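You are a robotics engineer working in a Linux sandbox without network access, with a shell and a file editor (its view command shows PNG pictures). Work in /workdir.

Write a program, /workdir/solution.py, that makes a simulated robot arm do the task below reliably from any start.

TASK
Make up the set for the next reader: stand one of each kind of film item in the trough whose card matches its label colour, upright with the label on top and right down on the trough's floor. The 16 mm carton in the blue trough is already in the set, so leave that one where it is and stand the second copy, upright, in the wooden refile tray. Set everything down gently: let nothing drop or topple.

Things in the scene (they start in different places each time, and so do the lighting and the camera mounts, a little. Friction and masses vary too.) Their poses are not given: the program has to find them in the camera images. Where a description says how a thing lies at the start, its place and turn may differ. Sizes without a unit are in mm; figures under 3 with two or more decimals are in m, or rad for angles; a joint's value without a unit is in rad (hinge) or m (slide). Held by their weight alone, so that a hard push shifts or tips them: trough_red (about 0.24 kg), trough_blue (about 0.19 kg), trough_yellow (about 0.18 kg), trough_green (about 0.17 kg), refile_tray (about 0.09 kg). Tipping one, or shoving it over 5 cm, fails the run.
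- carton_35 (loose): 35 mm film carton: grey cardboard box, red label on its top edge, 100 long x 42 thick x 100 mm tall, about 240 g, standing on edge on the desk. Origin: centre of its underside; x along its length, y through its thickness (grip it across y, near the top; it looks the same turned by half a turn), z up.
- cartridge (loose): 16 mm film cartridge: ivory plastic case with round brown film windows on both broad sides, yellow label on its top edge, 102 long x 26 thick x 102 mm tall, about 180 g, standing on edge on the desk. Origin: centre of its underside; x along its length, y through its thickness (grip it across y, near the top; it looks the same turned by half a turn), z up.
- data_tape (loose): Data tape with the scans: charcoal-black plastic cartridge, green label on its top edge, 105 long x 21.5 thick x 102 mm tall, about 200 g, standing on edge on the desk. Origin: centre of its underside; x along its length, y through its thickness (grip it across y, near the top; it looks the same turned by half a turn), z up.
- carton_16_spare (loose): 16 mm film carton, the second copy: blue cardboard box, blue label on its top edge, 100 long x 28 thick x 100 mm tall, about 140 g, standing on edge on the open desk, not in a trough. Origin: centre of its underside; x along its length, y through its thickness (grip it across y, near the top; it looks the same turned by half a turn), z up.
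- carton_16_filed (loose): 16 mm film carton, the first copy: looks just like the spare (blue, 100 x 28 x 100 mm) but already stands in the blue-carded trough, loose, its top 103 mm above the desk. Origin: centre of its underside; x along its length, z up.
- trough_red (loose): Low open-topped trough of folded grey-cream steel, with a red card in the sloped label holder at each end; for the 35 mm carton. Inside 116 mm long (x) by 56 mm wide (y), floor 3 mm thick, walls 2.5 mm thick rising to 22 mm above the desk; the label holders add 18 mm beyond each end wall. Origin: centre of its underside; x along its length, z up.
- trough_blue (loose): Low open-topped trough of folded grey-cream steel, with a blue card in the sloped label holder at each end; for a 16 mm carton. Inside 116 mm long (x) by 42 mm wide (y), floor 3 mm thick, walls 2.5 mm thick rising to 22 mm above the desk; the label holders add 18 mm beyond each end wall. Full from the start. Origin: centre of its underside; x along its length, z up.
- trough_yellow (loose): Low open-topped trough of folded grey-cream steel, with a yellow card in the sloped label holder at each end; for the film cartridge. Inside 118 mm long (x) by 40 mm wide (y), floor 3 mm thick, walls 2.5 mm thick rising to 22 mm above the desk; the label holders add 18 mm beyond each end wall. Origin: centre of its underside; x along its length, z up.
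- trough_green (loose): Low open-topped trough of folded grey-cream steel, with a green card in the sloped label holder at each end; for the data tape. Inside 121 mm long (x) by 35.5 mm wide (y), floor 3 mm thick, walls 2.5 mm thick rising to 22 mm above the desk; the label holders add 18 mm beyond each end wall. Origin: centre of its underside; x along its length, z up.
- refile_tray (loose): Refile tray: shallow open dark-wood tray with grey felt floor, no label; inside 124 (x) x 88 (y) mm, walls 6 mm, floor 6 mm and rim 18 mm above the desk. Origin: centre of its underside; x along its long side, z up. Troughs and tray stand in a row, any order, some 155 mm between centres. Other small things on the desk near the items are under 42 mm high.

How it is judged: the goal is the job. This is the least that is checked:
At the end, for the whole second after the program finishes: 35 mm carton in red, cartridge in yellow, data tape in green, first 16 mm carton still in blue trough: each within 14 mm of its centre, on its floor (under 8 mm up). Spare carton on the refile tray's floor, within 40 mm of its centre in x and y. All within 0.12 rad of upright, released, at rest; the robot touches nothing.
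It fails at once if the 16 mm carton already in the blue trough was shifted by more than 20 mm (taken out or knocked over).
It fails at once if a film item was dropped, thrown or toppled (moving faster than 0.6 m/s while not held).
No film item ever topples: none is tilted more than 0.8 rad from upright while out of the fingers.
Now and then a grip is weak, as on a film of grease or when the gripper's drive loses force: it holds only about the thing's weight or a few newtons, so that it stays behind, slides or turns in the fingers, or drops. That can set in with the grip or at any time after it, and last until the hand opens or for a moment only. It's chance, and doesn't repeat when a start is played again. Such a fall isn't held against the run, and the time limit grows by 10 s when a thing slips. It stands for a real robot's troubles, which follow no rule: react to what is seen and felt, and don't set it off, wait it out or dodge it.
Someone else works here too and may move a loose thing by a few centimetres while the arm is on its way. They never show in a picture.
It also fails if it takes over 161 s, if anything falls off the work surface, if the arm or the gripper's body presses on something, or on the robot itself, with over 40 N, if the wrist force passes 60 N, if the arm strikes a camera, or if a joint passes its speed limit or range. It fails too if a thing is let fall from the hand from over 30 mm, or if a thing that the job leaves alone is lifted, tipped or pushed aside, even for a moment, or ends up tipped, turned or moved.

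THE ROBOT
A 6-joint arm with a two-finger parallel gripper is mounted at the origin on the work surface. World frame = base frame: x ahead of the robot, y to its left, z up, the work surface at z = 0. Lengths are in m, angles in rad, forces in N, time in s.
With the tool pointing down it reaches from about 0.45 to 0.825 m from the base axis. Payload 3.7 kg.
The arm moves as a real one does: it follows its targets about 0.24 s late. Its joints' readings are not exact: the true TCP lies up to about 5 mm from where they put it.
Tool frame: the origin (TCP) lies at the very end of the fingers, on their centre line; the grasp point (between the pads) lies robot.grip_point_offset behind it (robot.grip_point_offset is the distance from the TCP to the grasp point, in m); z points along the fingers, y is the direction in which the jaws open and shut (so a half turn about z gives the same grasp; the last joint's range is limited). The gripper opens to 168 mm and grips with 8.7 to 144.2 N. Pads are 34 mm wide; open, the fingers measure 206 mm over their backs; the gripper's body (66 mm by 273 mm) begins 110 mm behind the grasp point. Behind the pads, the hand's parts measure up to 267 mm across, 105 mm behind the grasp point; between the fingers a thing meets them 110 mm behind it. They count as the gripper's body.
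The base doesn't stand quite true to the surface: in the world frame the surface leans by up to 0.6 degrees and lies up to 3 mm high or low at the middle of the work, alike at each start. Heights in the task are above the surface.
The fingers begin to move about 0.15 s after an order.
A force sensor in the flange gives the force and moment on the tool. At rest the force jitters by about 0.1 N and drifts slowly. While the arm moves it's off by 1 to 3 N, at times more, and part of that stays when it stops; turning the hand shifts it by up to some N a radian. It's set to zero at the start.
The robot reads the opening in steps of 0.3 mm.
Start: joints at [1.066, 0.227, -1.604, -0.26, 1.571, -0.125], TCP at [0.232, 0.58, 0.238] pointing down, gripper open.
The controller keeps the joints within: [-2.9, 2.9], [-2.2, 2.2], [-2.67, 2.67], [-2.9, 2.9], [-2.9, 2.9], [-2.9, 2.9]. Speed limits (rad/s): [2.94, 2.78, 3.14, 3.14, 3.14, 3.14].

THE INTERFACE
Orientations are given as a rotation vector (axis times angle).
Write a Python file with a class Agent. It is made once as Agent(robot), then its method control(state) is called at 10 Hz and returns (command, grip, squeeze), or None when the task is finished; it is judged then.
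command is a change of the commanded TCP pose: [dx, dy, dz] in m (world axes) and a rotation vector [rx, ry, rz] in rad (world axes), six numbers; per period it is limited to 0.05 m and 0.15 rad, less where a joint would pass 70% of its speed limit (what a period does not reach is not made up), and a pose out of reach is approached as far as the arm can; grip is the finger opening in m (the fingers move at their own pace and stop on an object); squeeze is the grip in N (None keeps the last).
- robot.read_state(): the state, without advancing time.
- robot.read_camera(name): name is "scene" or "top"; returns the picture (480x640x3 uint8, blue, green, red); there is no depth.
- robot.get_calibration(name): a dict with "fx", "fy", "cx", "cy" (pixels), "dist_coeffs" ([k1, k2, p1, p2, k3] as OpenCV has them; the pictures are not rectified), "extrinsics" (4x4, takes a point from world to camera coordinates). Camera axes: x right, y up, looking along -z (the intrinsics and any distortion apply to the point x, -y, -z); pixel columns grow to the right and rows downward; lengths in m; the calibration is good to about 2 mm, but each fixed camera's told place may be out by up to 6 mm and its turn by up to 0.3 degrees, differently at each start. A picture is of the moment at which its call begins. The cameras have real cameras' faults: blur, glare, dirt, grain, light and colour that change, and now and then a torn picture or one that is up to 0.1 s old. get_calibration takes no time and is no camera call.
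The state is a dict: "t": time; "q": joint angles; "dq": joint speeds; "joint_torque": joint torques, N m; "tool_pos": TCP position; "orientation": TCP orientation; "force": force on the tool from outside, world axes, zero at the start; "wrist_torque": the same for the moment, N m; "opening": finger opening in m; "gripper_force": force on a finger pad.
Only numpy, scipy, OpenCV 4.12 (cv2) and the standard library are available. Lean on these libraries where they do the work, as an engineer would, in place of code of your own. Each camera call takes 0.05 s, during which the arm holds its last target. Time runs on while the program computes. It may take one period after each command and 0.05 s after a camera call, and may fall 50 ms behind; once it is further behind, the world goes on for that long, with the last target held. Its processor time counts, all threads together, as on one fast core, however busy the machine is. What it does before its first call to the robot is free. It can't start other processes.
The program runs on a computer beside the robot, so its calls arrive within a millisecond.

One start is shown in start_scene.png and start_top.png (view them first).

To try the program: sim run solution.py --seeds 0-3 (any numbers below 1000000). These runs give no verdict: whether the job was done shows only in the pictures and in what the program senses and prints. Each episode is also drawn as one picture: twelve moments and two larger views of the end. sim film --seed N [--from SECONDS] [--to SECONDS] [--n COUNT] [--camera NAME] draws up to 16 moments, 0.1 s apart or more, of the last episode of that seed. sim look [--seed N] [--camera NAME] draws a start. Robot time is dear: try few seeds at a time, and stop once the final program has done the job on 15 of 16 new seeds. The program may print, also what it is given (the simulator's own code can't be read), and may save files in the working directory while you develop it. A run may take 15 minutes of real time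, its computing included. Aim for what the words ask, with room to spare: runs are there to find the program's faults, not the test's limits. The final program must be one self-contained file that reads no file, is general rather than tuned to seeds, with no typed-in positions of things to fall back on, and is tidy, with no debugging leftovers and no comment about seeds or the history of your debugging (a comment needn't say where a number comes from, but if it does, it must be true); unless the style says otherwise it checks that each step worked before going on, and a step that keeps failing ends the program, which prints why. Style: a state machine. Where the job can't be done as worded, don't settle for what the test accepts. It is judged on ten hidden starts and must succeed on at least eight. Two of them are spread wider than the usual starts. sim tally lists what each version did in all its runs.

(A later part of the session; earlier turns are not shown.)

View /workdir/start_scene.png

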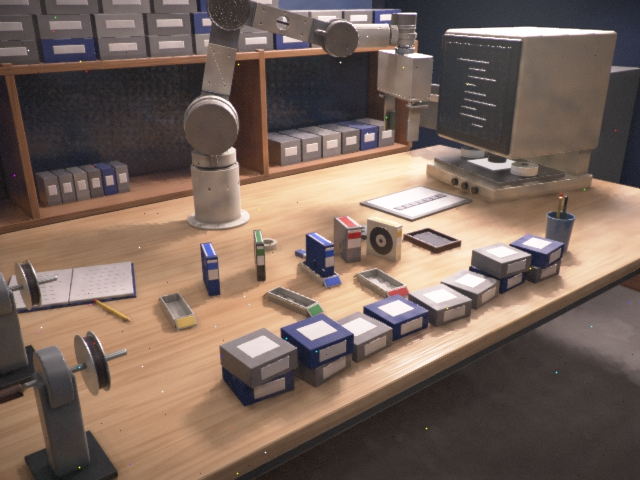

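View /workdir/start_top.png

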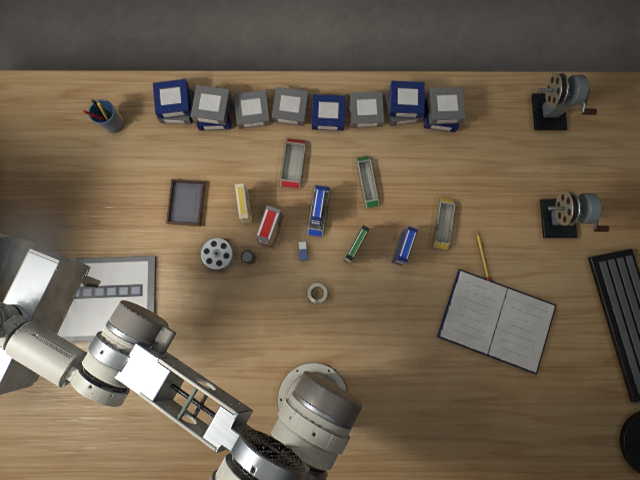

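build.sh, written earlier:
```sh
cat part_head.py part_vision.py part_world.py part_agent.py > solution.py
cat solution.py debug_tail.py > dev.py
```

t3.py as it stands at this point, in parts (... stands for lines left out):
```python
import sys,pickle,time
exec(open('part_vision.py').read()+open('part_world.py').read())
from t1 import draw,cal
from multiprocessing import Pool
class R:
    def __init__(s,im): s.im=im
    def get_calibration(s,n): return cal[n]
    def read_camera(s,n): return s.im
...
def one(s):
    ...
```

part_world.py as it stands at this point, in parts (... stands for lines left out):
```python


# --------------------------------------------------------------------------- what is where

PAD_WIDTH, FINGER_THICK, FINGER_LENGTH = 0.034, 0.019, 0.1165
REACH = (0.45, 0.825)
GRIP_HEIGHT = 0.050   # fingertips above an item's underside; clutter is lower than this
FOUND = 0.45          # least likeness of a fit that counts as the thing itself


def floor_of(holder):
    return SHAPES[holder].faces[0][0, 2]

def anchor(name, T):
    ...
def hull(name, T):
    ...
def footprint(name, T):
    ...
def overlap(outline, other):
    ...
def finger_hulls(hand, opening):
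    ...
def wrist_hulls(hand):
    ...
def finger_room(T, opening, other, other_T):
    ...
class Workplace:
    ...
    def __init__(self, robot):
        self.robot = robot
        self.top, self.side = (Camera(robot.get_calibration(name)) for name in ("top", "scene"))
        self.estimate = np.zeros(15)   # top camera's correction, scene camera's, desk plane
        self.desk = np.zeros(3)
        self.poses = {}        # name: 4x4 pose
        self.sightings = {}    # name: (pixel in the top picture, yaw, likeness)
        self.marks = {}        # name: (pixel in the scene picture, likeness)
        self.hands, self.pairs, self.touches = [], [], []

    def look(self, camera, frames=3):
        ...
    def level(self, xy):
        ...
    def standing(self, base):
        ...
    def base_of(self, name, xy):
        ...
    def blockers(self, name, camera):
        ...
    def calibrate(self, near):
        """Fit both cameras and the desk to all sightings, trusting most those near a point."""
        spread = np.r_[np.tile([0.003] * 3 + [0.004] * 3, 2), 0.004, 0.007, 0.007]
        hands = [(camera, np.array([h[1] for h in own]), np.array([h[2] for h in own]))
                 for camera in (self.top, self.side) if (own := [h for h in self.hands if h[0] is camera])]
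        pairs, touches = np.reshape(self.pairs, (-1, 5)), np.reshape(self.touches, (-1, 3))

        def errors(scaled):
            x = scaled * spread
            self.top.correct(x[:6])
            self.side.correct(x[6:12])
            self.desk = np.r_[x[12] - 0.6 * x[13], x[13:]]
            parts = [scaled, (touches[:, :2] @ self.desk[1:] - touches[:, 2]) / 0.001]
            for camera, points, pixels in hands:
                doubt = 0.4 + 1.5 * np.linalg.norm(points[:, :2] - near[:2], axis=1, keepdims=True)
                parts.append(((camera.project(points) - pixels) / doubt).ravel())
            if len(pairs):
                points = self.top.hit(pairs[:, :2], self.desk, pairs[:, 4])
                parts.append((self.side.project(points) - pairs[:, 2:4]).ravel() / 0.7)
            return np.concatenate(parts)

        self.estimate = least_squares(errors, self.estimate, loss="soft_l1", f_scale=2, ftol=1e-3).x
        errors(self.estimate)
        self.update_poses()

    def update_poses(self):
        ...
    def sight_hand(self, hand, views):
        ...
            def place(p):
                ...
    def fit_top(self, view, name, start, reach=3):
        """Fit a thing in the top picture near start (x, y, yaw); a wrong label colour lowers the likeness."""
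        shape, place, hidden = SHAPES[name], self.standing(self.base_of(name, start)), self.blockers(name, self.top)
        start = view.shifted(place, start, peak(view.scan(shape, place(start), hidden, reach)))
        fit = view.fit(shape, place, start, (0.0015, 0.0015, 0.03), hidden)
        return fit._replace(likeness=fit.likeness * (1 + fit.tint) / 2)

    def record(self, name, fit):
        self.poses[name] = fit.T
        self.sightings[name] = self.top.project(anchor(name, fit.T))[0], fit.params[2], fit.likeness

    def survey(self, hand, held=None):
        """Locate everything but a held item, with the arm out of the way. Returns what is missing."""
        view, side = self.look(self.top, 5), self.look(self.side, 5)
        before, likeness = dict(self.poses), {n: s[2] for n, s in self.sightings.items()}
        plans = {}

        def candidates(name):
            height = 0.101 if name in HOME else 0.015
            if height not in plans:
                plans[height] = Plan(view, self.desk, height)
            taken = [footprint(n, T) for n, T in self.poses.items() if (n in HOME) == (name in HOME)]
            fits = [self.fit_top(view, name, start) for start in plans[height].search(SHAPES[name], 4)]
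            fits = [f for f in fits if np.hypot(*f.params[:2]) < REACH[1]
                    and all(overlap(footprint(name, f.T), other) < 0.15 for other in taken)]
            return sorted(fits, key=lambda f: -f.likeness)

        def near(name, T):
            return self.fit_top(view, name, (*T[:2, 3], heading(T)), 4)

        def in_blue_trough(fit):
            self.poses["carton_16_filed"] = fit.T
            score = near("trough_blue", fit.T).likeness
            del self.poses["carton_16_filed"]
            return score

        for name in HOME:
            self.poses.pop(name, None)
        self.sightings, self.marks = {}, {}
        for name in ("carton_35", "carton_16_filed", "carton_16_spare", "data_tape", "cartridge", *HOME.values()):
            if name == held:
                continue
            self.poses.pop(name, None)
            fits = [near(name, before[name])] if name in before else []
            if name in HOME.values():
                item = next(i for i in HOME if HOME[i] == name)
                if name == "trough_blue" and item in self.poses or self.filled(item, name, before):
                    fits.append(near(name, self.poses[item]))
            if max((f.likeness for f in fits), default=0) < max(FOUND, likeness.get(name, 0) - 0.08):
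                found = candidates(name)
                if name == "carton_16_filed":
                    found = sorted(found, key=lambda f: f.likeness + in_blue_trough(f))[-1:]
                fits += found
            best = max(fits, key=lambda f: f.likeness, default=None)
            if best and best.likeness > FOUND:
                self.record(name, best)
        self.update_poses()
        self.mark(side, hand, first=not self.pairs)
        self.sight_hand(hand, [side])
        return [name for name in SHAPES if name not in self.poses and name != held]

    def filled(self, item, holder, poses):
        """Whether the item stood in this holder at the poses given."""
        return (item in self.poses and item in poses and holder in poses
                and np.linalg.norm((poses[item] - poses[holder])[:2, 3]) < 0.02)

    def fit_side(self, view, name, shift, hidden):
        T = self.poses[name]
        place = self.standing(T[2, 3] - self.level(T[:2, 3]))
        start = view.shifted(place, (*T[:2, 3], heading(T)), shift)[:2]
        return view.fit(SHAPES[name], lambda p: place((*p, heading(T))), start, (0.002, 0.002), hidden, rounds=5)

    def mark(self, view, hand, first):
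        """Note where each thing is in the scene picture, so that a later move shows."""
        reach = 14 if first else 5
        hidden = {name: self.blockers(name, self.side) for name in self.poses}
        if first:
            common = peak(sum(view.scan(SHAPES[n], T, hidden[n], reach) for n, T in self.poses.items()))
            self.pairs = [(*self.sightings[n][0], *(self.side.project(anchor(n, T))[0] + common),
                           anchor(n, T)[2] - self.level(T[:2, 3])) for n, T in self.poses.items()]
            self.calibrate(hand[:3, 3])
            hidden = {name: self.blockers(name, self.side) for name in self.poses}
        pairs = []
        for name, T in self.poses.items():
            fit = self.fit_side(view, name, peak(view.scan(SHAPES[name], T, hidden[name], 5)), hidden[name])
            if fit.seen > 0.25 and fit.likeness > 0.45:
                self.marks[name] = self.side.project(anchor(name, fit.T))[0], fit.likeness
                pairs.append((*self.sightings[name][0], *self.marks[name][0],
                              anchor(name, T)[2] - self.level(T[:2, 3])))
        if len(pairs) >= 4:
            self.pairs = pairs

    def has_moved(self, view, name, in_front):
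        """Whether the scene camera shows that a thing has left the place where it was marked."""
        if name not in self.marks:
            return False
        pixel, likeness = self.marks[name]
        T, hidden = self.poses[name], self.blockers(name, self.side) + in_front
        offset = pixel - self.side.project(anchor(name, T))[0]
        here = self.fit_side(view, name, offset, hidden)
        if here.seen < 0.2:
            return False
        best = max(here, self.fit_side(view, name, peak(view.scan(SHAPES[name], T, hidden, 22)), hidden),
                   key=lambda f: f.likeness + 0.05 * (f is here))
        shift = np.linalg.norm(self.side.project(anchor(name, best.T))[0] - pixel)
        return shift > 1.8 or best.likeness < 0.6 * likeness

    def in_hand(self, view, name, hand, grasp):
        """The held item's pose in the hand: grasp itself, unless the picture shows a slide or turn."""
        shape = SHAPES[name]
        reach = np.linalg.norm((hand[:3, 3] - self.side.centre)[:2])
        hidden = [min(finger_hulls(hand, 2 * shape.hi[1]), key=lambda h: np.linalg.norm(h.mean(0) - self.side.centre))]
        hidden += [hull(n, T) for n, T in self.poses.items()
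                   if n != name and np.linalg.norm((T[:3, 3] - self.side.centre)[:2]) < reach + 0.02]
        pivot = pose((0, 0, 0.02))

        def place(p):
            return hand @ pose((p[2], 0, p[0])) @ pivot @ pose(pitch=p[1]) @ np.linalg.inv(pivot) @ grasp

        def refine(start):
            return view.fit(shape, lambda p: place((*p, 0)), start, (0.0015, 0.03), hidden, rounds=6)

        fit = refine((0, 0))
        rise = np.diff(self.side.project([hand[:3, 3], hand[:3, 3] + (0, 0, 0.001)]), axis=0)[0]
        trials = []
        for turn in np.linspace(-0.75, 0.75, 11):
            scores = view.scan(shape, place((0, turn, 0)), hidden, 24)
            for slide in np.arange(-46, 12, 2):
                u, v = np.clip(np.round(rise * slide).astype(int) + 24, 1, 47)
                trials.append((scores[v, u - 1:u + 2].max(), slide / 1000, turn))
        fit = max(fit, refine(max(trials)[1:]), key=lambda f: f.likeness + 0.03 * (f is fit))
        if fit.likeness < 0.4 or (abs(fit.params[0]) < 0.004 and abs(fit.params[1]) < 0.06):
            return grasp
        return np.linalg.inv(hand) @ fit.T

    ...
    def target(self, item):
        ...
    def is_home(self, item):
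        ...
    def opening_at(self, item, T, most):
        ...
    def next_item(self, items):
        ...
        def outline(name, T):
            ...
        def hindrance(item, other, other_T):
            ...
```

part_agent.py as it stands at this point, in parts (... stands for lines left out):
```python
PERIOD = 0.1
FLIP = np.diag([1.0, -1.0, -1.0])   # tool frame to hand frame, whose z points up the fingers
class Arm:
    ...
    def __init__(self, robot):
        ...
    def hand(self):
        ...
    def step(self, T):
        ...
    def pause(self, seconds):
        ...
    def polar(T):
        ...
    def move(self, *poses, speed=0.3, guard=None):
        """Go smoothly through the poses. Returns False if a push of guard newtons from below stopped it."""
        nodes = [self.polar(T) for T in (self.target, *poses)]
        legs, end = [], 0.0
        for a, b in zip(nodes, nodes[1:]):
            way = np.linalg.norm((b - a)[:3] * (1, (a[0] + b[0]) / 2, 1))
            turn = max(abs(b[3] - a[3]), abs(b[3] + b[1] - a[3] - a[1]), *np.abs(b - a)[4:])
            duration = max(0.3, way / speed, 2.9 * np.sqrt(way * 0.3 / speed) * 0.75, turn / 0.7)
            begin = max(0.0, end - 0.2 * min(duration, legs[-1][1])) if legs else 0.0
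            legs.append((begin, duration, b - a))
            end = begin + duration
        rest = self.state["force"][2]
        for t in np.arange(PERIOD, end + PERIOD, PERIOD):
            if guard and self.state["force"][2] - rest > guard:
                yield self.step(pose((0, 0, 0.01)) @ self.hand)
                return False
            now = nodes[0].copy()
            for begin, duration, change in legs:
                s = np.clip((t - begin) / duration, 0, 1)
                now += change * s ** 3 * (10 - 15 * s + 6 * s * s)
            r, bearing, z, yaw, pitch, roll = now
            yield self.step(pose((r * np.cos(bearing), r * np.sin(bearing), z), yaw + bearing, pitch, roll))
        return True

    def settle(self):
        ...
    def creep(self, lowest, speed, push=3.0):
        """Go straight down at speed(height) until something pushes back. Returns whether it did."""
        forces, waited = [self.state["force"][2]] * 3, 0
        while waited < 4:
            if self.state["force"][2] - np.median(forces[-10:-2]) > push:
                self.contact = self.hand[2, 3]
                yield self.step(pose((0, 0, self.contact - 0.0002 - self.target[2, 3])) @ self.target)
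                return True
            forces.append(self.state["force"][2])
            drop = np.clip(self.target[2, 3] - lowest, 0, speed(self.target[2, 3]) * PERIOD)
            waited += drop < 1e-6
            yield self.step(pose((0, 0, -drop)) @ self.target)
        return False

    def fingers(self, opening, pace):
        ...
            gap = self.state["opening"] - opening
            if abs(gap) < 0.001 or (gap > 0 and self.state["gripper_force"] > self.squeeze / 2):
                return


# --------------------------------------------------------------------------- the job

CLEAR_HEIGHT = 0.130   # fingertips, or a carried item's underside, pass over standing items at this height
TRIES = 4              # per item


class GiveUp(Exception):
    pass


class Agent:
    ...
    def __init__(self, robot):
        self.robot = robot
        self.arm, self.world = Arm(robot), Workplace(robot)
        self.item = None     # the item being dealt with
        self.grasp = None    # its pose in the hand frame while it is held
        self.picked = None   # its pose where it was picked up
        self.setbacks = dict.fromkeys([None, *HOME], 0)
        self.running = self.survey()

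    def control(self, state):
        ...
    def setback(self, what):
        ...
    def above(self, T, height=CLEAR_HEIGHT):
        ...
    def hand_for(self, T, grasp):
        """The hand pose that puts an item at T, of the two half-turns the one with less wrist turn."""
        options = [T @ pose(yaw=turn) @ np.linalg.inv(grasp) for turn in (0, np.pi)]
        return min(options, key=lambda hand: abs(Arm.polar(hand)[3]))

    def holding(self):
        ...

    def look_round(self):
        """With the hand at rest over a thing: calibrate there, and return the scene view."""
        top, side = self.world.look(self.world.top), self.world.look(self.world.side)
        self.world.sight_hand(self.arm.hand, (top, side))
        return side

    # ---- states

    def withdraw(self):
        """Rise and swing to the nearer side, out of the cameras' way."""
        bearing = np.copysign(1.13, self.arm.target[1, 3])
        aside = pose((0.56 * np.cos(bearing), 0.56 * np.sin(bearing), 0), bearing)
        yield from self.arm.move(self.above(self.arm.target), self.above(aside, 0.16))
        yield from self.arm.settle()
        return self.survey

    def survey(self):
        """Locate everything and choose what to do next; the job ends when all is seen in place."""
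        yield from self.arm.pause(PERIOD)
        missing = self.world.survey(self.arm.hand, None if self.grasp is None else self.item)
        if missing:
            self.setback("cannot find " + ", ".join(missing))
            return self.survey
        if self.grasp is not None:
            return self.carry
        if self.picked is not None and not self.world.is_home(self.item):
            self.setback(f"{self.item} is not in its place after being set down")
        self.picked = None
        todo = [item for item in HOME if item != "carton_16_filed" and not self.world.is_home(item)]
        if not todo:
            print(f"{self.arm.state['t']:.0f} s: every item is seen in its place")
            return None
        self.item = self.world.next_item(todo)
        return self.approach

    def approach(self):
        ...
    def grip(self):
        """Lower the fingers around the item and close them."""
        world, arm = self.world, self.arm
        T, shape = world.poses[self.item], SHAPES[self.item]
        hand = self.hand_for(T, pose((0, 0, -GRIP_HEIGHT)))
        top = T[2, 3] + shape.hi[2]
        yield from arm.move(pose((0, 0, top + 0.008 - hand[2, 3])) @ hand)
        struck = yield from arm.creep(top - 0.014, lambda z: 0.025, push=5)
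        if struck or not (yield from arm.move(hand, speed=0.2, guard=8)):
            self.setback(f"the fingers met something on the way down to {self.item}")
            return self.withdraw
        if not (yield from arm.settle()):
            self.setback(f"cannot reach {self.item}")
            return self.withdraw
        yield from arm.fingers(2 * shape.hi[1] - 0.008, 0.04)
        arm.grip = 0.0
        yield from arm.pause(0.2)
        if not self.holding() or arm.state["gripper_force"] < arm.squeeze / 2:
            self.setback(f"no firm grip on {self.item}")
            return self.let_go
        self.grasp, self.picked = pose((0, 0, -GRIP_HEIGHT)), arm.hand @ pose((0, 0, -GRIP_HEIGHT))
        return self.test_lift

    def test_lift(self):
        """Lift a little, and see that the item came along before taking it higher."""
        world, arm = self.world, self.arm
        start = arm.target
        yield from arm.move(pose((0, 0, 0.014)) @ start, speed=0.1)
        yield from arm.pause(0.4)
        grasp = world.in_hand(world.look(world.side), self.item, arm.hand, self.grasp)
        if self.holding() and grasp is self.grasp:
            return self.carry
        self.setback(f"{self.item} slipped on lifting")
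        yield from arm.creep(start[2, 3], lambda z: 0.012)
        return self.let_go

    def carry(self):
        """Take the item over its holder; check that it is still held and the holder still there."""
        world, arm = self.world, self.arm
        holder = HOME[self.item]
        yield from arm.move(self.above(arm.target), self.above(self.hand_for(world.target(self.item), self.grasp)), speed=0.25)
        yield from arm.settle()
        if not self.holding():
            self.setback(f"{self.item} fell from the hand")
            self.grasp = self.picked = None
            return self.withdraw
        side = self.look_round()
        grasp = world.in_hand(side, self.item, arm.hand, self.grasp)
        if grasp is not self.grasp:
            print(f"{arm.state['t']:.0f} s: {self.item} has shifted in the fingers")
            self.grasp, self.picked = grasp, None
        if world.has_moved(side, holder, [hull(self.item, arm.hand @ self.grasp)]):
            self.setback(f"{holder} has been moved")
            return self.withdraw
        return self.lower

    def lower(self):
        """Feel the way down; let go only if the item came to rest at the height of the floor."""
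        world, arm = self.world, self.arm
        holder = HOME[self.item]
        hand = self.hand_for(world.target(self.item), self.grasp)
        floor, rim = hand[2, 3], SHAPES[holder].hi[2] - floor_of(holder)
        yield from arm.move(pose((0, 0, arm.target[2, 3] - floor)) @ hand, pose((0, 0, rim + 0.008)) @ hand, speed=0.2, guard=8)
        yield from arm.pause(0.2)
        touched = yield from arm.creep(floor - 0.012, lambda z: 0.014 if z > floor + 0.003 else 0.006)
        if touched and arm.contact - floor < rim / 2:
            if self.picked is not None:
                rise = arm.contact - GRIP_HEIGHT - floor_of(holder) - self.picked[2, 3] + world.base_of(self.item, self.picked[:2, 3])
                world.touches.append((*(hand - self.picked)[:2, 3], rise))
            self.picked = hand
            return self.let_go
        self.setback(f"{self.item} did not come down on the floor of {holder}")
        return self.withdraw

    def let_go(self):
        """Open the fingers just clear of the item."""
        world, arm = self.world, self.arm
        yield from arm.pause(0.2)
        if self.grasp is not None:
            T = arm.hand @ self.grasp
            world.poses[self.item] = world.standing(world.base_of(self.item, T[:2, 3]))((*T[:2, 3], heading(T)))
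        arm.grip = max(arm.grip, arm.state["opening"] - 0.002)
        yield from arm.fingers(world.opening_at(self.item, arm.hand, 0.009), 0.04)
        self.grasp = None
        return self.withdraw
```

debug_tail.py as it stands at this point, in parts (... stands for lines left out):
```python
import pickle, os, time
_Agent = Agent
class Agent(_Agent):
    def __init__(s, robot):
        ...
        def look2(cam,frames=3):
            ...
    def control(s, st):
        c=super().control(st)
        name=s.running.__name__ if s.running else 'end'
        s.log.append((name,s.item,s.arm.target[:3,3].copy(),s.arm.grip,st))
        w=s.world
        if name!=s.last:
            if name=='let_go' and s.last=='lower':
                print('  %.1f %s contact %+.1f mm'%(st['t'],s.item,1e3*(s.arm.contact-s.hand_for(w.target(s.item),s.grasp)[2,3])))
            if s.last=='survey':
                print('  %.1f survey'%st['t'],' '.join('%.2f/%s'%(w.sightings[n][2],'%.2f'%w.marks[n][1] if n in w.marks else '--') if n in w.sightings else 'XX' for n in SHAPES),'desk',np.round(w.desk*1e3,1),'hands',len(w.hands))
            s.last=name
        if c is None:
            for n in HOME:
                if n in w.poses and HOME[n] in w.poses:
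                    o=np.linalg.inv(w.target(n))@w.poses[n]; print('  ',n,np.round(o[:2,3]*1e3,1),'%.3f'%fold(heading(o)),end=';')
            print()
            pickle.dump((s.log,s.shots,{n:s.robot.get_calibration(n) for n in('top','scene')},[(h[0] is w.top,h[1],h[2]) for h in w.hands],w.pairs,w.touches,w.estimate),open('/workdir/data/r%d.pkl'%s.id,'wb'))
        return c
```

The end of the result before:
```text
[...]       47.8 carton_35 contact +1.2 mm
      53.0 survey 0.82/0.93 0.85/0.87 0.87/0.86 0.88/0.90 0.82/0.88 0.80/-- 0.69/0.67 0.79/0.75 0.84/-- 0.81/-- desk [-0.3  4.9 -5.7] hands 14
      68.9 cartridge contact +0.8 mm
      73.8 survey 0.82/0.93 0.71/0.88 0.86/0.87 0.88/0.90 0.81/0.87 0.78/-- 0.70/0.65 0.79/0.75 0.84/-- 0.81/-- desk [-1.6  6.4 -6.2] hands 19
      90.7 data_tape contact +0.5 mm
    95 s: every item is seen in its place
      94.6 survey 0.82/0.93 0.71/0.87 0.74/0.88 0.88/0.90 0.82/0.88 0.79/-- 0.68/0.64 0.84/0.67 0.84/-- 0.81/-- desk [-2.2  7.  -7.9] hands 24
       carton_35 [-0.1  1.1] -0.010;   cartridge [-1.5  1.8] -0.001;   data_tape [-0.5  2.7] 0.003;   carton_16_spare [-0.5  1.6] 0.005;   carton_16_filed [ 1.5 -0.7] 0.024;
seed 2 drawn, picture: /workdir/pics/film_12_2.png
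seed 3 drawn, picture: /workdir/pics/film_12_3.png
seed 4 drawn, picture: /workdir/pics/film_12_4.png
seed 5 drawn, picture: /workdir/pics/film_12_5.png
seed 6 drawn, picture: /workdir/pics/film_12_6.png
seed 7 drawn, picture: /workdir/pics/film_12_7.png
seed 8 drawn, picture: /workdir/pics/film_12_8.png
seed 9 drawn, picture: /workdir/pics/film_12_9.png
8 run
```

```bash
cd /workdir; cat > fl.py <<'E'
import pickle,sys,numpy as np
np.set_printoptions(precision=2,suppress=True,linewidth=200)
log=pickle.load(open(f'data/r{sys.argv[1]}.pkl','rb'))[0]
for n,it,p,g,s in log:
    if float(sys.argv[2])<=s['t']<=float(sys.argv[3]): print(n,'%.1f'%s['t'],'%.1f %.1f'%(p[2]*1e3,s['tool_pos'][2]*1e3),s['force'],s['wrist_torque'],'%.1f %.1f %.1f'%(g*1e3,s['opening']*1e3,s['gripper_force']))
E
python3 fl.py 51935 57.3 61; echo; python3 fl.py 159378 37 40; echo;  python3 fl.py 159378 58.5 61; sim tally | tail -3
```

```text
lower 57.3 183.2 183.5 [ 2.47 -0.95 -2.4 ] [-0.08 -0.16 -0.05] 0.0 21.3 39.9
lower 57.4 178.4 183.5 [ 2.42 -0.71 -2.45] [-0.07 -0.17 -0.05] 0.0 21.3 39.9
lower 57.5 166.0 183.5 [ 2.25 -0.7  -1.93] [-0.07 -0.14 -0.05] 0.0 21.3 39.9
lower 57.6 146.9 182.9 [ 2.74 -0.52 -0.86] [-0.06 -0.17 -0.06] 0.0 21.3 39.9
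lower 57.7 124.9 177.9 [ 1.9  -0.67  0.06] [-0.06 -0.14 -0.04] 0.0 21.3 39.9
lower 57.8 104.9 166.3 [ 2.34 -0.8  -0.85] [-0.07 -0.12 -0.04] 0.0 21.3 39.9
lower 57.9 90.8 149.5 [ 2.28 -1.17 -1.85] [-0.08 -0.16 -0.05] 0.0 21.3 39.9
lower 58.0 84.6 129.9 [ 2.34 -0.66 -2.28] [-0.08 -0.14 -0.04] 0.0 21.3 39.9
lower 58.1 83.8 110.9 [ 2.5  -0.68 -2.54] [-0.08 -0.19 -0.06] 0.0 21.3 39.9
lower 58.2 83.8 96.2 [ 0.99 -1.11 -3.76] [-0.08 -0.13 -0.03] 0.0 21.3 39.9
lower 58.3 83.8 88.1 [ 1.49 -0.36 -4.35] [-0.06 -0.12 -0.04] 0.0 21.3 39.9
lower 58.4 82.4 86.1 [ 2.45 -0.56 -2.85] [-0.07 -0.17 -0.06] 0.0 21.3 39.9
lower 58.5 81.0 86.1 [ 2.13 -0.71 -2.58] [-0.09 -0.15 -0.04] 0.0 21.3 39.9
lower 58.6 79.6 85.5 [ 1.98 -1.1  -1.94] [-0.09 -0.14 -0.03] 0.0 21.3 39.9
lower 58.7 78.2 83.8 [ 1.98 -1.15 -2.44] [-0.1  -0.12 -0.02] 0.0 21.3 39.9
lower 58.8 76.8 81.8 [ 2.13 -0.73 -1.51] [-0.06 -0.1  -0.03] 0.0 21.3 39.9
lower 58.9 75.4 80.1 [ 2.53 -0.72 -1.85] [-0.05 -0.15 -0.06] 0.0 21.3 39.9
lower 59.0 74.0 78.7 [ 2.43 -0.91 -2.04] [-0.08 -0.17 -0.05] 0.0 21.3 39.9
lower 59.1 72.6 77.3 [ 2.23 -0.72 -1.9 ] [-0.06 -0.13 -0.04] 0.0 21.3 39.9
lower 59.2 71.2 75.9 [ 2.7  -0.32 -1.8 ] [-0.04 -0.15 -0.07] 0.0 21.3 39.9
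lower 59.3 69.8 74.4 [ 2.29 -1.09 -2.43] [-0.06 -0.15 -0.05] 0.0 21.3 39.9
lower 59.4 68.4 73.0 [ 2.23 -1.12 -2.1 ] [-0.08 -0.13 -0.03] 0.0 21.3 39.9
lower 59.5 67.0 71.7 [ 2.42 -0.78 -1.56] [-0.06 -0.14 -0.04] 0.0 21.6 18.3
lower 59.6 65.6 70.2 [ 1.89 -0.65 -1.28] [-0.06 -0.12 -0.04] 0.0 21.3 40.0
lower 59.7 64.2 68.8 [ 2.39 -0.67 -1.89] [-0.05 -0.13 -0.04] 0.0 21.3 40.0
lower 59.8 62.8 67.4 [ 1.86 -0.32 -1.46] [-0.01 -0.11 -0.05] 0.0 21.3 40.0
lower 59.9 61.4 66.0 [ 2.5  -0.19 -1.71] [-0.03 -0.13 -0.06] 0.0 21.3 40.0
lower 60.0 64.7 64.9 [-0.36  0.37  6.78] [ 0.18  0.21 -0.02] 0.0 21.3 40.0
let_go 60.1 64.7 64.7 [-1.17  0.14 11.48] [0.26 0.39 0.  ] 0.0 21.3 40.0
let_go 60.2 64.7 64.7 [-1.42  0.25 12.12] [0.3  0.41 0.02] 0.0 21.3 40.0
let_go 60.3 64.7 64.8 [ 3.78 -0.88  5.01] [-0.06 -1.1  -0.05] 22.6 21.3 40.0
let_go 60.4 64.7 64.8 [ 3.94 -1.03  5.08] [-0.23 -1.1  -0.08] 26.0 21.3 40.0
let_go 60.5 64.7 64.4 [ 2.04 -0.11  0.42] [-0.01 -0.14 -0.03] 29.4 22.2 0.0
let_go 60.6 64.7 64.1 [ 1.98 -0.63  0.2 ] [-0.07 -0.16 -0.03] 32.8 24.6 0.0
let_go 60.7 64.7 64.2 [ 2.15 -0.82 -0.  ] [-0.07 -0.16 -0.04] 36.1 28.0 0.0
let_go 60.8 64.7 64.4 [ 2.35 -1.15 -0.26] [-0.08 -0.16 -0.04] 39.5 31.3 0.0
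let_go 60.9 64.7 64.6 [ 2.34 -1.    0.05] [-0.08 -0.15 -0.04] 39.5 34.7 0.0

lower 37.1 80.9 93.3 [ 0.77 -2.91 -3.64] [-0.1  -0.05  0.09] 0.0 41.6 39.9
lower 37.2 80.9 85.3 [ 1.38 -3.03 -3.64] [-0.11 -0.05  0.1 ] 0.0 41.6 39.9
lower 37.3 79.5 83.2 [ 1.68 -2.79 -3.17] [-0.08 -0.07  0.1 ] 0.0 41.6 39.9
lower 37.4 78.1 83.2 [ 2.12 -3.12 -2.14] [-0.13 -0.08  0.12] 0.0 42.0 23.8
lower 37.5 76.7 82.6 [ 1.32 -3.24 -2.46] [-0.11 -0.04  0.09] 0.0 41.6 40.0
lower 37.6 75.3 80.9 [ 0.97 -2.55 -2.18] [-0.1  -0.04  0.07] 0.0 41.6 40.0
lower 37.7 73.9 78.9 [ 1.57 -2.48 -2.32] [-0.11 -0.05  0.09] 0.0 41.6 40.0
lower 37.8 72.5 77.2 [ 1.91 -2.66 -2.57] [-0.11 -0.05  0.09] 0.0 41.6 40.0
lower 37.9 71.1 75.8 [ 2.22 -2.47 -2.22] [-0.1  -0.07  0.1 ] 0.0 41.6 40.0
lower 38.0 69.7 74.4 [ 1.66 -2.33 -2.09] [-0.11 -0.05  0.1 ] 0.0 41.6 40.0
lower 38.1 68.3 73.0 [ 2.18 -2.49 -2.26] [-0.11 -0.07  0.11] 0.0 41.6 40.0
lower 38.2 66.9 71.5 [ 1.75 -2.33 -2.51] [-0.09 -0.06  0.1 ] 0.0 41.6 40.0
lower 38.3 65.5 70.1 [ 1.77 -2.64 -2.83] [-0.1  -0.06  0.09] 0.0 41.6 40.0
lower 38.4 64.1 68.7 [ 1.37 -2.85 -2.4 ] [-0.11 -0.05  0.09] 0.0 41.6 40.0
lower 38.5 62.7 67.3 [ 1.56 -2.38 -1.84] [-0.11 -0.04  0.09] 0.0 41.6 40.0
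lower 38.6 61.3 65.9 [ 1.13 -2.35 -2.71] [-0.1  -0.05  0.08] 0.0 41.6 40.0
lower 38.7 59.9 64.5 [ 1.72 -2.66 -2.31] [-0.1  -0.06  0.1 ] 0.0 41.6 40.0
lower 38.8 58.5 63.1 [ 1.69 -2.71 -2.03] [-0.11 -0.06  0.11] 0.0 41.6 40.0
lower 38.9 57.1 61.7 [ 1.68 -2.41 -1.99] [-0.1  -0.06  0.08] 0.0 41.6 40.0
lower 39.0 55.7 60.3 [ 1.29 -2.17 -1.95] [-0.11 -0.04  0.09] 0.0 41.6 40.0
lower 39.1 55.1 58.9 [ 1.1  -1.9  -2.18] [-0.1  -0.05  0.07] 0.0 41.6 40.0
lower 39.2 58.1 58.3 [-0.84 -2.6   7.34] [-0.27  0.26  0.06] 0.0 41.6 40.0
let_go 39.3 58.1 58.1 [-1.78 -2.68 11.4 ] [-0.32  0.27  0.05] 0.0 41.6 40.0
let_go 39.4 58.1 58.1 [-1.55 -2.96 11.2 ] [-0.33  0.23  0.06] 0.0 41.6 40.0
let_go 39.5 58.1 58.2 [ 3.   -1.9   5.45] [-0.09 -0.98  0.09] 43.0 41.6 40.0
let_go 39.6 58.1 58.2 [ 2.36 -2.01  4.96] [-0.05 -0.96  0.09] 46.4 41.6 40.0
let_go 39.7 58.1 57.8 [ 1.16 -3.11  0.76] [-0.18 -0.05  0.08] 49.8 42.6 0.0
let_go 39.8 58.1 57.5 [ 1.13 -2.29  0.46] [-0.09 -0.05  0.08] 53.2 45.0 0.0
let_go 39.9 58.1 57.6 [ 1.21 -2.44  0.41] [-0.1  -0.05  0.09] 56.6 48.3 0.0
let_go 40.0 58.1 57.8 [ 1.46 -2.5   0.41] [-0.1  -0.06  0.09] 60.0 51.7 0.0

lower 58.6 81.9 86.9 [ 1.56 -2.35 -1.09] [-0.11 -0.07  0.08] 0.0 21.3 40.0
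lower 58.7 80.5 86.3 [ 1.08 -2.32 -0.89] [-0.1  -0.05  0.07] 0.0 21.3 40.0
lower 58.8 79.1 84.6 [ 1.27 -2.15 -0.98] [-0.11 -0.05  0.08] 0.0 21.3 40.0
lower 58.9 77.7 82.7 [ 1.57 -2.24 -1.88] [-0.1  -0.07  0.08] 0.0 21.3 40.0
lower 59.0 76.3 81.0 [ 1.15 -2.39 -1.5 ] [-0.11 -0.06  0.08] 0.0 21.3 40.0
lower 59.1 74.9 79.5 [ 2.21 -2.4  -1.33] [-0.12 -0.07  0.1 ] 0.0 21.3 40.0
lower 59.2 73.5 78.1 [ 2.34 -2.25 -1.87] [-0.1  -0.08  0.1 ] 0.0 21.3 40.0
lower 59.3 72.1 76.7 [ 1.72 -1.95 -1.75] [-0.11 -0.08  0.1 ] 0.0 21.3 40.0
lower 59.4 70.7 75.3 [ 1.65 -1.81 -1.18] [-0.11 -0.07  0.09] 0.0 21.3 40.0
lower 59.5 69.3 73.9 [ 1.79 -2.07 -1.38] [-0.1  -0.07  0.09] 0.0 21.3 40.0
lower 59.6 67.9 72.5 [ 1.48 -1.68 -1.65] [-0.11 -0.05  0.07] 0.0 21.3 40.0
lower 59.7 66.5 71.1 [ 1.81 -2.13 -1.61] [-0.11 -0.07  0.09] 0.0 21.3 40.0
lower 59.8 65.1 69.7 [ 1.58 -2.12 -1.78] [-0.11 -0.06  0.09] 0.0 21.3 40.0
lower 59.9 63.7 68.3 [ 2.17 -1.89 -1.37] [-0.11 -0.09  0.1 ] 0.0 21.3 40.0
lower 60.0 62.3 66.9 [ 2.62 -1.98 -1.27] [-0.11 -0.09  0.12] 0.0 21.3 40.0
lower 60.1 60.9 65.5 [ 2.03 -2.27 -1.05] [-0.13 -0.06  0.09] 0.0 21.3 40.0
lower 60.2 59.5 64.1 [ 1.91 -1.98 -0.91] [-0.12 -0.07  0.09] 0.0 21.3 40.0
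lower 60.3 62.7 62.9 [-0.34 -1.27  7.54] [0.18 0.12 0.12] 0.0 21.3 40.0
let_go 60.4 62.7 62.8 [-0.27 -0.81 12.66] [0.35 0.15 0.13] 0.0 21.3 40.0
let_go 60.5 62.7 62.7 [-0.12 -0.68 12.91] [0.38 0.12 0.11] 0.0 21.3 40.0
let_go 60.6 62.7 62.8 [ 2.89 -2.72  5.98] [-0.29 -0.81  0.06] 22.6 21.3 40.0
let_go 60.7 62.7 62.8 [ 2.61 -2.45  5.21] [-0.25 -0.71  0.05] 26.0 21.3 40.0
let_go 60.8 62.7 62.5 [ 1.71 -1.91  0.26] [-0.07 -0.06  0.08] 29.4 22.2 0.0
let_go 60.9 62.7 62.1 [ 1.99 -1.76 -0.04] [-0.1  -0.07  0.08] 32.8 24.6 0.0
let_go 61.0 62.7 62.2 [ 1.74 -1.81  0.04] [-0.09 -0.08  0.09] 36.1 28.0 0.0
version 3, dev.py: 2 runs, on seeds 0-1; peak wrist force 11 N, highest fall 0 mm, largest shift of a thing to be left alone 0 mm
version 4, dev.py: 8 runs, on seeds 2-9; peak wrist force 13 N, highest fall 0 mm, largest shift of a thing to be left alone 0 mm
The program as it stands hasn't run.
```

```bash
cd /workdir; cat > dips.py <<'E'
import pickle,sys,glob,numpy as np
for f in (sys.argv[1:] or glob.glob('data/r*.pkl')):
    log=pickle.load(open(f,'rb'))[0]
    d=[(n,it,round(s['t'],1),round(s['gripper_force'],1),round(s['opening']*1e3,1)) for n,it,p,g,s in log if n in('test_lift','carry','lower') and abs(s['gripper_force']-40)>1.5]
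    print(f,len(d),d[:14])
E
python3 dips.py; sim film --seed 5 --from 57 --to 61 --n 8 --camera scene
```

```text
data/r159378.pkl 2 [('lower', 'carton_35', 37.4, 23.8, 42.0), ('test_lift', 'data_tape', 53.9, 17.6, 21.6)]
data/r69997.pkl 0 []
data/r151721.pkl 0 []
data/r51935.pkl 1 [('lower', 'data_tape', 59.5, 18.3, 21.6)]
data/r001.pkl 0 []
data/r125748.pkl 0 []
data/r290920.pkl 0 []
data/r342067.pkl 0 []
data/r257393.pkl 0 []
picture: /workdir/pics/part_0_5.png
```

```bash
cd /workdir; python3 - <<'E'
s=open('part_world.py').read()
s=s.replace("REACH = (0.45, 0.825)\n","REACH = 0.825\n").replace("REACH[1]","REACH")
s=s.replace("self.hands, self.pairs, self.touches = [], [], []","self.hands = []        # (camera, point on the gripper by the arm's readings, its pixel)\n        self.pairs = []        # (top pixel, scene pixel, height over the desk), flattened")
s=s.replace("pairs, touches = np.reshape(self.pairs, (-1, 5)), np.reshape(self.touches, (-1, 3))","pairs = np.reshape(self.pairs, (-1, 5))")
s=s.replace("parts = [scaled, (touches[:, :2] @ self.desk[1:] - touches[:, 2]) / 0.001]","parts = [scaled]")
s=s.replace('''"""The held item's pose in the hand: grasp itself, unless the picture shows a slide or turn."""''','''"""The held item's pose in the hand, allowing for a slide and a turn from grasp; None if unclear."""''')
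s=s.replace('''        if fit.likeness < 0.4 or (abs(fit.params[0]) < 0.004 and abs(fit.params[1]) < 0.06):
            return grasp
        return np.linalg.inv(hand) @ fit.T''','''        self.dbg = fit
        return np.linalg.inv(hand) @ fit.T if fit.likeness > 0.45 and fit.seen > 0.15 else None''')
s=s.replace("return hand @ pose((p[2], 0, p[0])) @ pivot @ pose(pitch=p[1]) @ np.linalg.inv(pivot) @ grasp","return hand @ pose((0, 0, p[0])) @ pivot @ pose(pitch=p[1]) @ np.linalg.inv(pivot) @ grasp")
s=s.replace("view.fit(shape, lambda p: place((*p, 0)), start","view.fit(shape, place, start").replace("place((0, turn, 0))","place((0, turn))")
open('part_world.py','w').write(s)
E
cat > t6.py <<'E'
import sys,pickle,time,glob
exec(open('part_vision.py').read()+open('part_world.py').read())
def load(f):
    log,shots,cal,*_=pickle.load(open(f,'rb'))
    class R:
        def get_calibration(s,n): return cal[n]
    return Workplace(R()),shots
def restore(w,sh):
    w.poses=dict(sh[7]);w.marks=sh[9];x=sh[8]*np.r_[np.tile([0.003] * 3 + [0.004] * 3, 2), 0.004, 0.007, 0.007]
    w.top.correct(x[:6]);w.side.correct(x[6:12]);w.desk=np.r_[x[12]-.6*x[13],x[13:]]
if __name__=='__main__':
  for f in sys.argv[1:] or glob.glob('data/r*.pkl'):
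    w,shots=load(f);out=[]
    for sh in shots:
        if sh[2]=='scene' and sh[6] is not None:
            restore(w,sh);t=time.process_time();w.in_hand(View(w.side,sh[3]),sh[5],sh[4],sh[6]);d=w.dbg
            out.append('%s %.0f %+.1f %+.2f L%.2f s%.1f'%(sh[5][-4:],sh[0],d.params[0]*1e3,d.params[1],d.likeness,d.seen))
    print(f[5:],' | '.join(out),'%.2fs'%(time.process_time()-t))
E
OMP_NUM_THREADS=1 python3 t6.py
```

```text
r159378.pkl idge 13 +0.8 -0.01 L0.81 s0.6 | idge 16 +0.6 -0.01 L0.88 s0.7 | n_35 33 -0.2 +0.03 L0.83 s0.7 | n_35 35 -2.7 -0.03 L0.84 s0.7 | tape 54 -3.0 +0.03 L0.84 s0.6 | tape 57 -3.5 +0.02 L0.85 s0.7 | pare 75 +3.3 -0.02 L0.76 s0.7 | pare 78 +2.8 +0.02 L0.84 s0.7 0.07s
r69997.pkl n_35 21 +0.7 +0.02 L0.87 s0.7 | n_35 24 -0.4 +0.02 L0.87 s0.7 | idge 41 -0.7 -0.00 L0.79 s0.2 | idge 43 -0.0 +0.03 L0.74 s0.7 | tape 61 -0.8 -0.01 L0.86 s0.3 | tape 64 -1.0 -0.00 L0.71 s0.7 | pare 81 +1.7 +0.04 L0.89 s0.7 | pare 84 -0.2 +0.02 L0.88 s0.7 0.07s
r151721.pkl pare 12 +0.2 +0.03 L0.89 s0.6 | pare 14 -0.3 +0.01 L0.88 s0.6 | n_35 40 +0.4 +0.01 L0.89 s0.7 | n_35 44 -0.6 +0.01 L0.87 s0.7 | idge 62 +0.8 +0.01 L0.87 s0.6 | idge 65 -0.6 -0.00 L0.83 s0.7 | tape 84 +0.1 -0.01 L0.86 s0.5 | tape 86 +0.9 +0.02 L0.87 s0.6 0.07s
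r51935.pkl n_35 14 -0.9 -0.00 L0.85 s0.9 | n_35 16 -0.9 +0.03 L0.86 s0.8 | idge 33 -0.0 +0.02 L0.83 s0.6 | idge 36 -1.0 +0.01 L0.85 s0.7 | tape 54 +1.2 +0.01 L0.83 s0.7 | tape 57 +0.1 -0.00 L0.80 s0.6 | pare 75 +0.7 +0.00 L0.90 s0.3 | pare 78 -0.1 +0.01 L0.85 s0.7 0.07s
r001.pkl n_35 11 -0.3 +0.02 L0.90 s0.3 | n_35 15 -2.4 +0.00 L0.84 s0.7 | idge 33 +1.6 +0.02 L0.89 s0.6 | idge 35 +0.1 +0.01 L0.87 s0.6 | tape 55 +0.8 +0.02 L0.82 s0.6 | tape 57 -0.5 +0.03 L0.87 s0.7 | pare 75 +0.5 +0.01 L0.91 s0.5 | pare 78 -0.7 -0.00 L0.90 s0.7 0.07s
r125748.pkl idge 12 +0.7 +0.01 L0.81 s0.7 | idge 15 +0.5 +0.04 L0.81 s0.7 | tape 32 -0.7 -0.01 L0.80 s0.7 | tape 34 +0.4 +0.02 L0.84 s0.7 | pare 53 +1.5 +0.00 L0.85 s0.7 | pare 55 -0.4 +0.01 L0.85 s0.7 | n_35 73 -1.6 -0.02 L0.84 s0.9 | n_35 76 +0.1 +0.02 L0.84 s0.7 0.09s
r290920.pkl n_35 12 -0.4 +0.02 L0.86 s0.7 | n_35 14 -1.2 +0.02 L0.86 s0.7 | idge 33 -0.3 -0.01 L0.85 s0.6 | idge 35 -0.4 +0.00 L0.85 s0.7 | tape 55 +2.6 +0.04 L0.84 s0.6 | tape 58 +0.8 +0.01 L0.80 s0.7 | pare 77 -0.3 -0.02 L0.90 s0.9 | pare 80 +0.6 +0.01 L0.88 s0.7 0.07s
r342067.pkl n_35 12 -0.3 -0.00 L0.87 s0.7 | n_35 16 -0.2 +0.03 L0.84 s0.8 | tape 33 -2.2 -0.01 L0.85 s0.2 | tape 36 -0.4 -0.01 L0.79 s0.7 | idge 55 -1.3 -0.01 L0.74 s0.8 | idge 59 -1.1 +0.00 L0.81 s0.7 | pare 77 +1.1 +0.02 L0.90 s0.6 | pare 80 -1.2 -0.00 L0.86 s0.7 0.07s
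r257393.pkl idge 12 +0.7 +0.02 L0.83 s0.6 | idge 15 -0.4 +0.01 L0.88 s0.7 | pare 33 +0.8 +0.01 L0.88 s0.5 | pare 35 -1.2 -0.00 L0.83 s0.7 | tape 52 +1.4 +0.00 L0.88 s0.7 | tape 54 +1.0 +0.01 L0.84 s0.7 | n_35 73 +1.2 +0.00 L0.87 s0.5 | n_35 76 +0.6 +0.01 L0.86 s0.7 0.08s
```

```bash
cd /workdir; python3 - <<'E'
s=open('part_world.py').read()
s=s.replace("        self.dbg = fit\n","")
a=s.index("    def survey(self");b=s.index("    def fit_side")
s=s[:a]+'''    def survey(self, hand, held=None):
        """Locate everything but a held item, with the arm out of the way. Returns what is missing."""
        view, side = self.look(self.top, 5), self.look(self.side, 5)
        before, likeness = dict(self.poses), {n: s[2] for n, s in self.sightings.items()}
        plans = {}

        def near(name, T):
            return self.fit_top(view, name, (*T[:2, 3], heading(T)), 4)

        def anywhere(name):
            height = 0.101 if name in HOME else 0.015
            if height not in plans:
                plans[height] = Plan(view, self.desk, height)
            fits = [self.fit_top(view, name, start) for start in plans[height].search(SHAPES[name], 4)]
            return [f for f in fits if np.hypot(*f.params[:2]) < REACH]

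        def unclaimed(name, fit):
            return all(overlap(footprint(name, fit.T), footprint(n, T)) < 0.15
                       for n, T in self.poses.items() if (n in HOME) == (name in HOME))

        def with_blue_trough(fit):
            self.poses["carton_16_filed"] = fit.T
            score = fit.likeness + near("trough_blue", fit.T).likeness
            del self.poses["carton_16_filed"]
            return score

        # Items come first because they hide parts of the holders, and the plainest of each kind first.
        self.poses = {name: T for name, T in before.items() if name not in HOME}
        self.sightings, self.marks = {}, {}
        for name in ("carton_35", "carton_16_filed", "carton_16_spare", "data_tape", "cartridge",
                     "trough_blue", "trough_red", "trough_green", "refile_tray", "trough_yellow"):
            if name == held:
                continue
            self.poses.pop(name, None)
            starts = [before[name]] if name in before else []
            if name == "trough_blue" and "carton_16_filed" in self.poses:
                starts.append(self.poses["carton_16_filed"])
            fits = [near(name, T) for T in starts]
            if max((f.likeness for f in fits), default=0) < max(FOUND, likeness.get(name, 0) - 0.08):
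                # Elsewhere it must be seen clearly better than at its old place.
                margin = max((f.likeness for f in fits), default=0) + 0.05
                fits += [f for f in anywhere(name) if f.likeness > margin and unclaimed(name, f)]
            best = max(fits, key=with_blue_trough if name == "carton_16_filed" else lambda f: f.likeness, default=None)
            if best and best.likeness > FOUND:
                self.record(name, best)
        self.update_poses()
        doubted = self.mark(side, hand)
        self.sight_hand(hand, [side])
        return [name for name in SHAPES if name != held and (name not in self.poses or name in doubted)]

'''+s[b:]
a=s.index("    def mark(self");b=s.index("    def has_moved")
s=s[:a]+'''    def pair(self, name, scene_pixel):
        T = self.poses[name]
        return (*self.sightings[name][0], *scene_pixel, anchor(name, T)[2] - self.level(T[:2, 3]))

    def mark(self, view, hand):
        """Note where each thing is in the scene picture, so that a later move shows.

        Returns the items that this camera should see standing there, but does not.
        """
        if self.poses and not self.pairs:
            common = peak(sum(view.scan(SHAPES[n], T, self.blockers(n, self.side), 14) for n, T in self.poses.items()))
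            self.pairs = [self.pair(n, self.side.project(anchor(n, T))[0] + common) for n, T in self.poses.items()]
            self.calibrate(hand[:3, 3])
        doubted = []
        for name, T in self.poses.items():
            hidden = self.blockers(name, self.side)
            fit = self.fit_side(view, name, peak(view.scan(SHAPES[name], T, hidden, 5)), hidden)
            if fit.seen > 0.25 and fit.likeness > FOUND:
                self.marks[name] = self.side.project(anchor(name, fit.T))[0], fit.likeness
            elif fit.seen > 0.5 and name in HOME and self.sightings[name][2] < 0.7:
                doubted.append(name)
        if len(self.marks) >= 4:
            self.pairs = [self.pair(name, pixel) for name, (pixel, _) in self.marks.items()]
        return doubted

'''+s[b:]
open('part_world.py','w').write(s)

s=open('part_agent.py').read()
s=s.replace('''        rest = self.state["force"][2]
        for t in np.arange(PERIOD, end + PERIOD, PERIOD):''','''        rest = self.state["force"][2]
        for t in np.arange(PERIOD, end + PERIOD, PERIOD):''')
s=s.replace("2.9 * np.sqrt(way * 0.3 / speed) * 0.75","1.2 * np.sqrt(way / speed)")
s=s.replace('''until something pushes back. Returns whether it did."""''','''until something pushes back. Returns that height, or None."""''')
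s=s.replace('''                self.contact = self.hand[2, 3]
                yield self.step(pose((0, 0, self.contact - 0.0002 - self.target[2, 3])) @ self.target)
                return True''','''                contact = self.hand[2, 3]
                yield self.step(pose((0, 0, contact - self.target[2, 3])) @ self.target)
                return contact''')
s=s.replace('''@ self.target)
        return False

    def fingers''','''@ self.target)
        return None

    def fingers''')
s=s.replace('''CLEAR_HEIGHT = 0.130   # fingertips, or a carried item's underside, pass over standing items at this height
TRIES = 4              # per item
''','''CLEAR_HEIGHT = 0.135   # fingertips, or a carried item's underside, pass over standing items at this height
HOVER_HEIGHT = 0.062   # a carried item's underside while its holder is checked
TRIES = 4              # setbacks allowed per item


def has_slipped(grasp, seen):
    """Whether an item seen in the hand differs from its expected pose by more than the camera's error."""
    return seen is not None and (abs(seen[2, 3] - grasp[2, 3]) > 0.0045 or abs(seen[0, 2] - grasp[0, 2]) > 0.07)
''')
s=s.replace("        self.picked = None   # its pose where it was picked up\n","        self.set_down = False\n")
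s=s.replace('''of the two half-turns the one with less wrist turn."""''','''of the two half-turns the one easier on the wrist."""''')
s=s.replace('''        options = [T @ pose(yaw=turn) @ np.linalg.inv(grasp) for turn in (0, np.pi)]
        return min(options, key=lambda hand: abs(Arm.polar(hand)[3]))''','''        def strain(hand):
            turn = Arm.polar(hand)[3]
            return abs(turn) + abs(turn - Arm.polar(self.arm.target)[3])

        return min((T @ pose(yaw=turn) @ np.linalg.inv(grasp) for turn in (0, np.pi)), key=strain)''')
s=s.replace('''        if self.picked is not None and not self.world.is_home(self.item):
            self.setback(f"{self.item} is not in its place after being set down")
        self.picked = None
''','''        if not self.world.is_home("carton_16_filed"):
            self.setback("cannot tell which 16 mm carton stands in the blue trough")
            return self.survey
        if self.set_down and not self.world.is_home(self.item):
            self.setback(f"{self.item} is not in its place after being set down")
        self.set_down = False
''')
s=s.replace('''[item for item in HOME if item != "carton_16_filed" and not self.world.is_home(item)]''','''[item for item in HOME if not self.world.is_home(item)]''')
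s=s.replace("struck = yield from arm.creep(top - 0.014, lambda z: 0.025, push=5)\n        if struck or not","contact = yield from arm.creep(top - 0.014, lambda z: 0.025, push=5)\n        if contact is not None or not")
s=s.replace("self.grasp, self.picked = pose((0, 0, -GRIP_HEIGHT)), arm.hand @ pose((0, 0, -GRIP_HEIGHT))","self.grasp = pose((0, 0, -GRIP_HEIGHT))")
a=s.index("    def test_lift");b=s.index("    def let_go")
s=s[:a]+'''    def test_lift(self):
        """Lift a little, and see that the item came along before taking it higher."""
        world, arm = self.world, self.arm
        start = arm.target
        yield from arm.move(pose((0, 0, 0.014)) @ start, speed=0.1)
        yield from arm.pause(0.4)
        seen = world.in_hand(world.look(world.side), self.item, arm.hand, self.grasp)
        if self.holding() and not has_slipped(self.grasp, seen):
            return self.carry
        self.setback(f"{self.item} slipped on lifting")
        yield from arm.creep(start[2, 3], lambda z: 0.012)
        return self.let_go

    def carry(self):
        """Take the item over its holder; check that it is still held and the holder still there."""
        world, arm = self.world, self.arm
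        holder = HOME[self.item]
        goal = self.hand_for(world.target(self.item), self.grasp)
        yield from arm.move(self.above(arm.target), self.above(goal), speed=0.28)
        if not self.holding():
            return self.lost
        clear = yield from arm.move(self.above(goal, HOVER_HEIGHT), speed=0.15, guard=8)
        if not (clear and (yield from arm.settle())):
            self.setback(f"cannot bring {self.item} over {holder}")
            return self.withdraw
        if not self.holding():
            return self.lost
        side = self.look_round()
        self.allow_for_slip(world.in_hand(side, self.item, arm.hand, self.grasp))
        if world.has_moved(side, holder, [hull(self.item, arm.hand @ self.grasp)]):
            self.setback(f"{holder} has been moved")
            return self.withdraw
        return self.lower

    def lower(self):
        """Feel the way down until the item comes to rest."""
        world, arm = self.world, self.arm
        holder = HOME[self.item]
        goal = self.hand_for(world.target(self.item), self.grasp)
        floor, rim = goal[2, 3], SHAPES[holder].hi[2] - floor_of(holder)
        over = pose((0, 0, rim + 0.008)) @ goal
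        if np.linalg.norm((over - arm.target)[:2]) > 0.01:
            yield from arm.move(pose((0, 0, HOVER_HEIGHT)) @ goal)
        if not (yield from arm.move(over, speed=0.06, guard=8)):
            self.setback(f"{self.item} met something above {holder}")
            return self.withdraw
        yield from arm.pause(0.2)
        contact = yield from arm.creep(floor - 0.010, lambda z: 0.014 if z > floor + 0.003 else 0.006)
        self.short_by = None if contact is None else contact - floor
        return self.check_seated

    def check_seated(self):
        """Let go only of an item that stands on the floor: it may be on the rim, or have slipped."""
        world, arm = self.world, self.arm
        holder = HOME[self.item]
        yield from arm.pause(0.1)
        if not self.holding():
            return self.lost
        seen = world.in_hand(world.look(world.side), self.item, arm.hand, self.grasp)
        self.allow_for_slip(seen)
        T = arm.hand @ self.grasp
        upright = abs(T[2, 0]) < 0.1
        gap = T[2, 3] - world.target(self.item)[2, 3]
        touching = self.short_by is not None
        if upright and (abs(gap) < 0.008 if touching else seen is not None and gap < 0.003 and gap > -0.006):
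            self.set_down = True
            return self.let_go
        self.setback(f"{self.item} did not come down flat on the floor of {holder}")
        return self.withdraw if upright else self.carry

    def lost(self):
        """The fingers have closed on nothing: go and look for the item."""
        self.setback(f"{self.item} fell from the hand")
        self.grasp = None
        yield from self.arm.pause(0.2)
        return self.withdraw

'''+s[b:]
s=s.replace('''        contact = yield from arm.creep(floor - 0.010, lambda z: 0.014 if z > floor + 0.003 else 0.006)
        self.short_by = None if contact is None else contact - floor
''','''        contact = yield from arm.creep(floor - 0.010, lambda z: 0.014 if z > floor + 0.003 else 0.006)
        self.touching = contact is not None
''').replace("        touching = self.short_by is not None\n","")
s=s.replace("        if upright and (abs(gap) < 0.008 if touching else seen is not None and gap < 0.003 and gap > -0.006):","        # In a weak grip the item slides up the fingers without a push that can be felt.\n        if upright and (gap < 0.008 if self.touching else slipped and gap < 0.004):")
s=s.replace('''        seen = world.in_hand(world.look(world.side), self.item, arm.hand, self.grasp)
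        self.allow_for_slip(seen)
''','''        slipped = self.allow_for_slip(world.look(world.side))
''').replace("self.allow_for_slip(world.in_hand(side, self.item, arm.hand, self.grasp))","self.allow_for_slip(side)")
s=s.replace("        self.set_down = False\n        self.setbacks","        self.touching = False   # whether lowering it ended in a felt contact\n        self.set_down = False   # whether it has been released in its holder\n        self.setbacks")
s=s.replace("    # ---- states\n",'''    def allow_for_slip(self, side):
        """Update the grasp if the scene view shows that the item slid or turned; returns whether it did."""
        seen = self.world.in_hand(side, self.item, self.arm.hand, self.grasp)
        if not has_slipped(self.grasp, seen):
            return False
        print(f"{self.arm.state['t']:.0f} s: {self.item} has shifted in the fingers")
        self.grasp = seen
        return True

    # ---- states
''')
s=s.replace("    # ---- states\n\n    def withdraw","    # ---- states\n\n    def withdraw").replace("        arm.grip = max(arm.grip, arm.state[\"opening\"] - 0.002)","        arm.grip = arm.state[\"opening\"]")
open('part_agent.py','w').write(s)
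s=open('debug_tail.py').read()
s=s.replace("if name=='let_go' and s.last=='lower':","if name=='check_seated':").replace("s.arm.contact-","s.arm.hand[2,3]-").replace("w.touches","None")
s=s.replace("print('  %.1f survey'","if os.path.exists('/workdir/verbose'): print('  %.1f survey'")
s=s.replace("        if c is None:\n","        if c is None:\n            print('  dips',[(n,round(x['t'],1),round(x['gripper_force'])) for n,it,p,g,x in s.log if n in('test_lift','carry','lower') and abs(x['gripper_force']-40)>1.5][:12],'hands top/side',sum(h[0] is w.top for h in w.hands),sum(h[0] is w.side for h in w.hands))\n")
open('debug_tail.py','w').write(s)
E
cat > inject_tail.py <<'E'

_A2=Agent
class Agent(_A2):
    """Test only: wrong beliefs, to exercise the recovery paths."""
    done=set()
    def grip(s):
        nxt=yield from super().grip()
        return nxt
    def test_lift(s):
        w,arm=s.world,s.arm
        if s.item=='data_tape' and 'lift' not in s.done:
            s.done.add('lift'); s.grasp=pose((0,0,.012))@s.grasp   # looks as if it stayed behind
            nxt=yield from super().test_lift(); return nxt
        if s.item=='cartridge' and 'turn' not in s.done:           # really hold it askew and high
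            s.done.add('turn'); T=arm.target; g=2*SHAPES[s.item].hi[1]
            arm.grip=g; yield from arm.fingers(g+.012,.04)
            yield from arm.move(T@pose((0,0,.034))@pose(pitch=.3)@pose((0,0,-.02))); yield from arm.settle()
            yield from arm.fingers(g-.008,.04); arm.grip=0; yield from arm.pause(.3)
            yield from arm.move(pose((0,0,.03))@arm.target); yield from arm.move(pose((0,0,.06))@T)
            return s.carry
        return (yield from super().test_lift())
    def lower(s):
        if s.item=='carton_35' and 'rim' not in s.done:
            s.done.add('rim'); s.world.poses['trough_red']=s.world.poses['trough_red']@pose((0,.013,0))
        return (yield from super().lower())
E
sh build.sh; cat dev.py inject_tail.py > inj.py; OMP_NUM_THREADS=1 python3 t3.py 1 113 2>&1| grep -v 'filed True'
```

```text
multiprocessing.pool.RemoteTraceback: 
"""
Traceback (most recent call last):
  File "/workdir/t3.py", line 13, in one
    miss=w.survey(np.eye(4));t=time.process_time()-t
  File "<string>", line 623, in survey
TypeError: argument of type 'NoneType' is not iterable
"""

The above exception was the direct cause of the following exception:

Traceback (most recent call last):
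  File "/workdir/t3.py", line 23, in <module>
    res=Pool(4).map(one,range(int(sys.argv[1]),int(sys.argv[2])))
TypeError: argument of type 'NoneType' is not iterable
```

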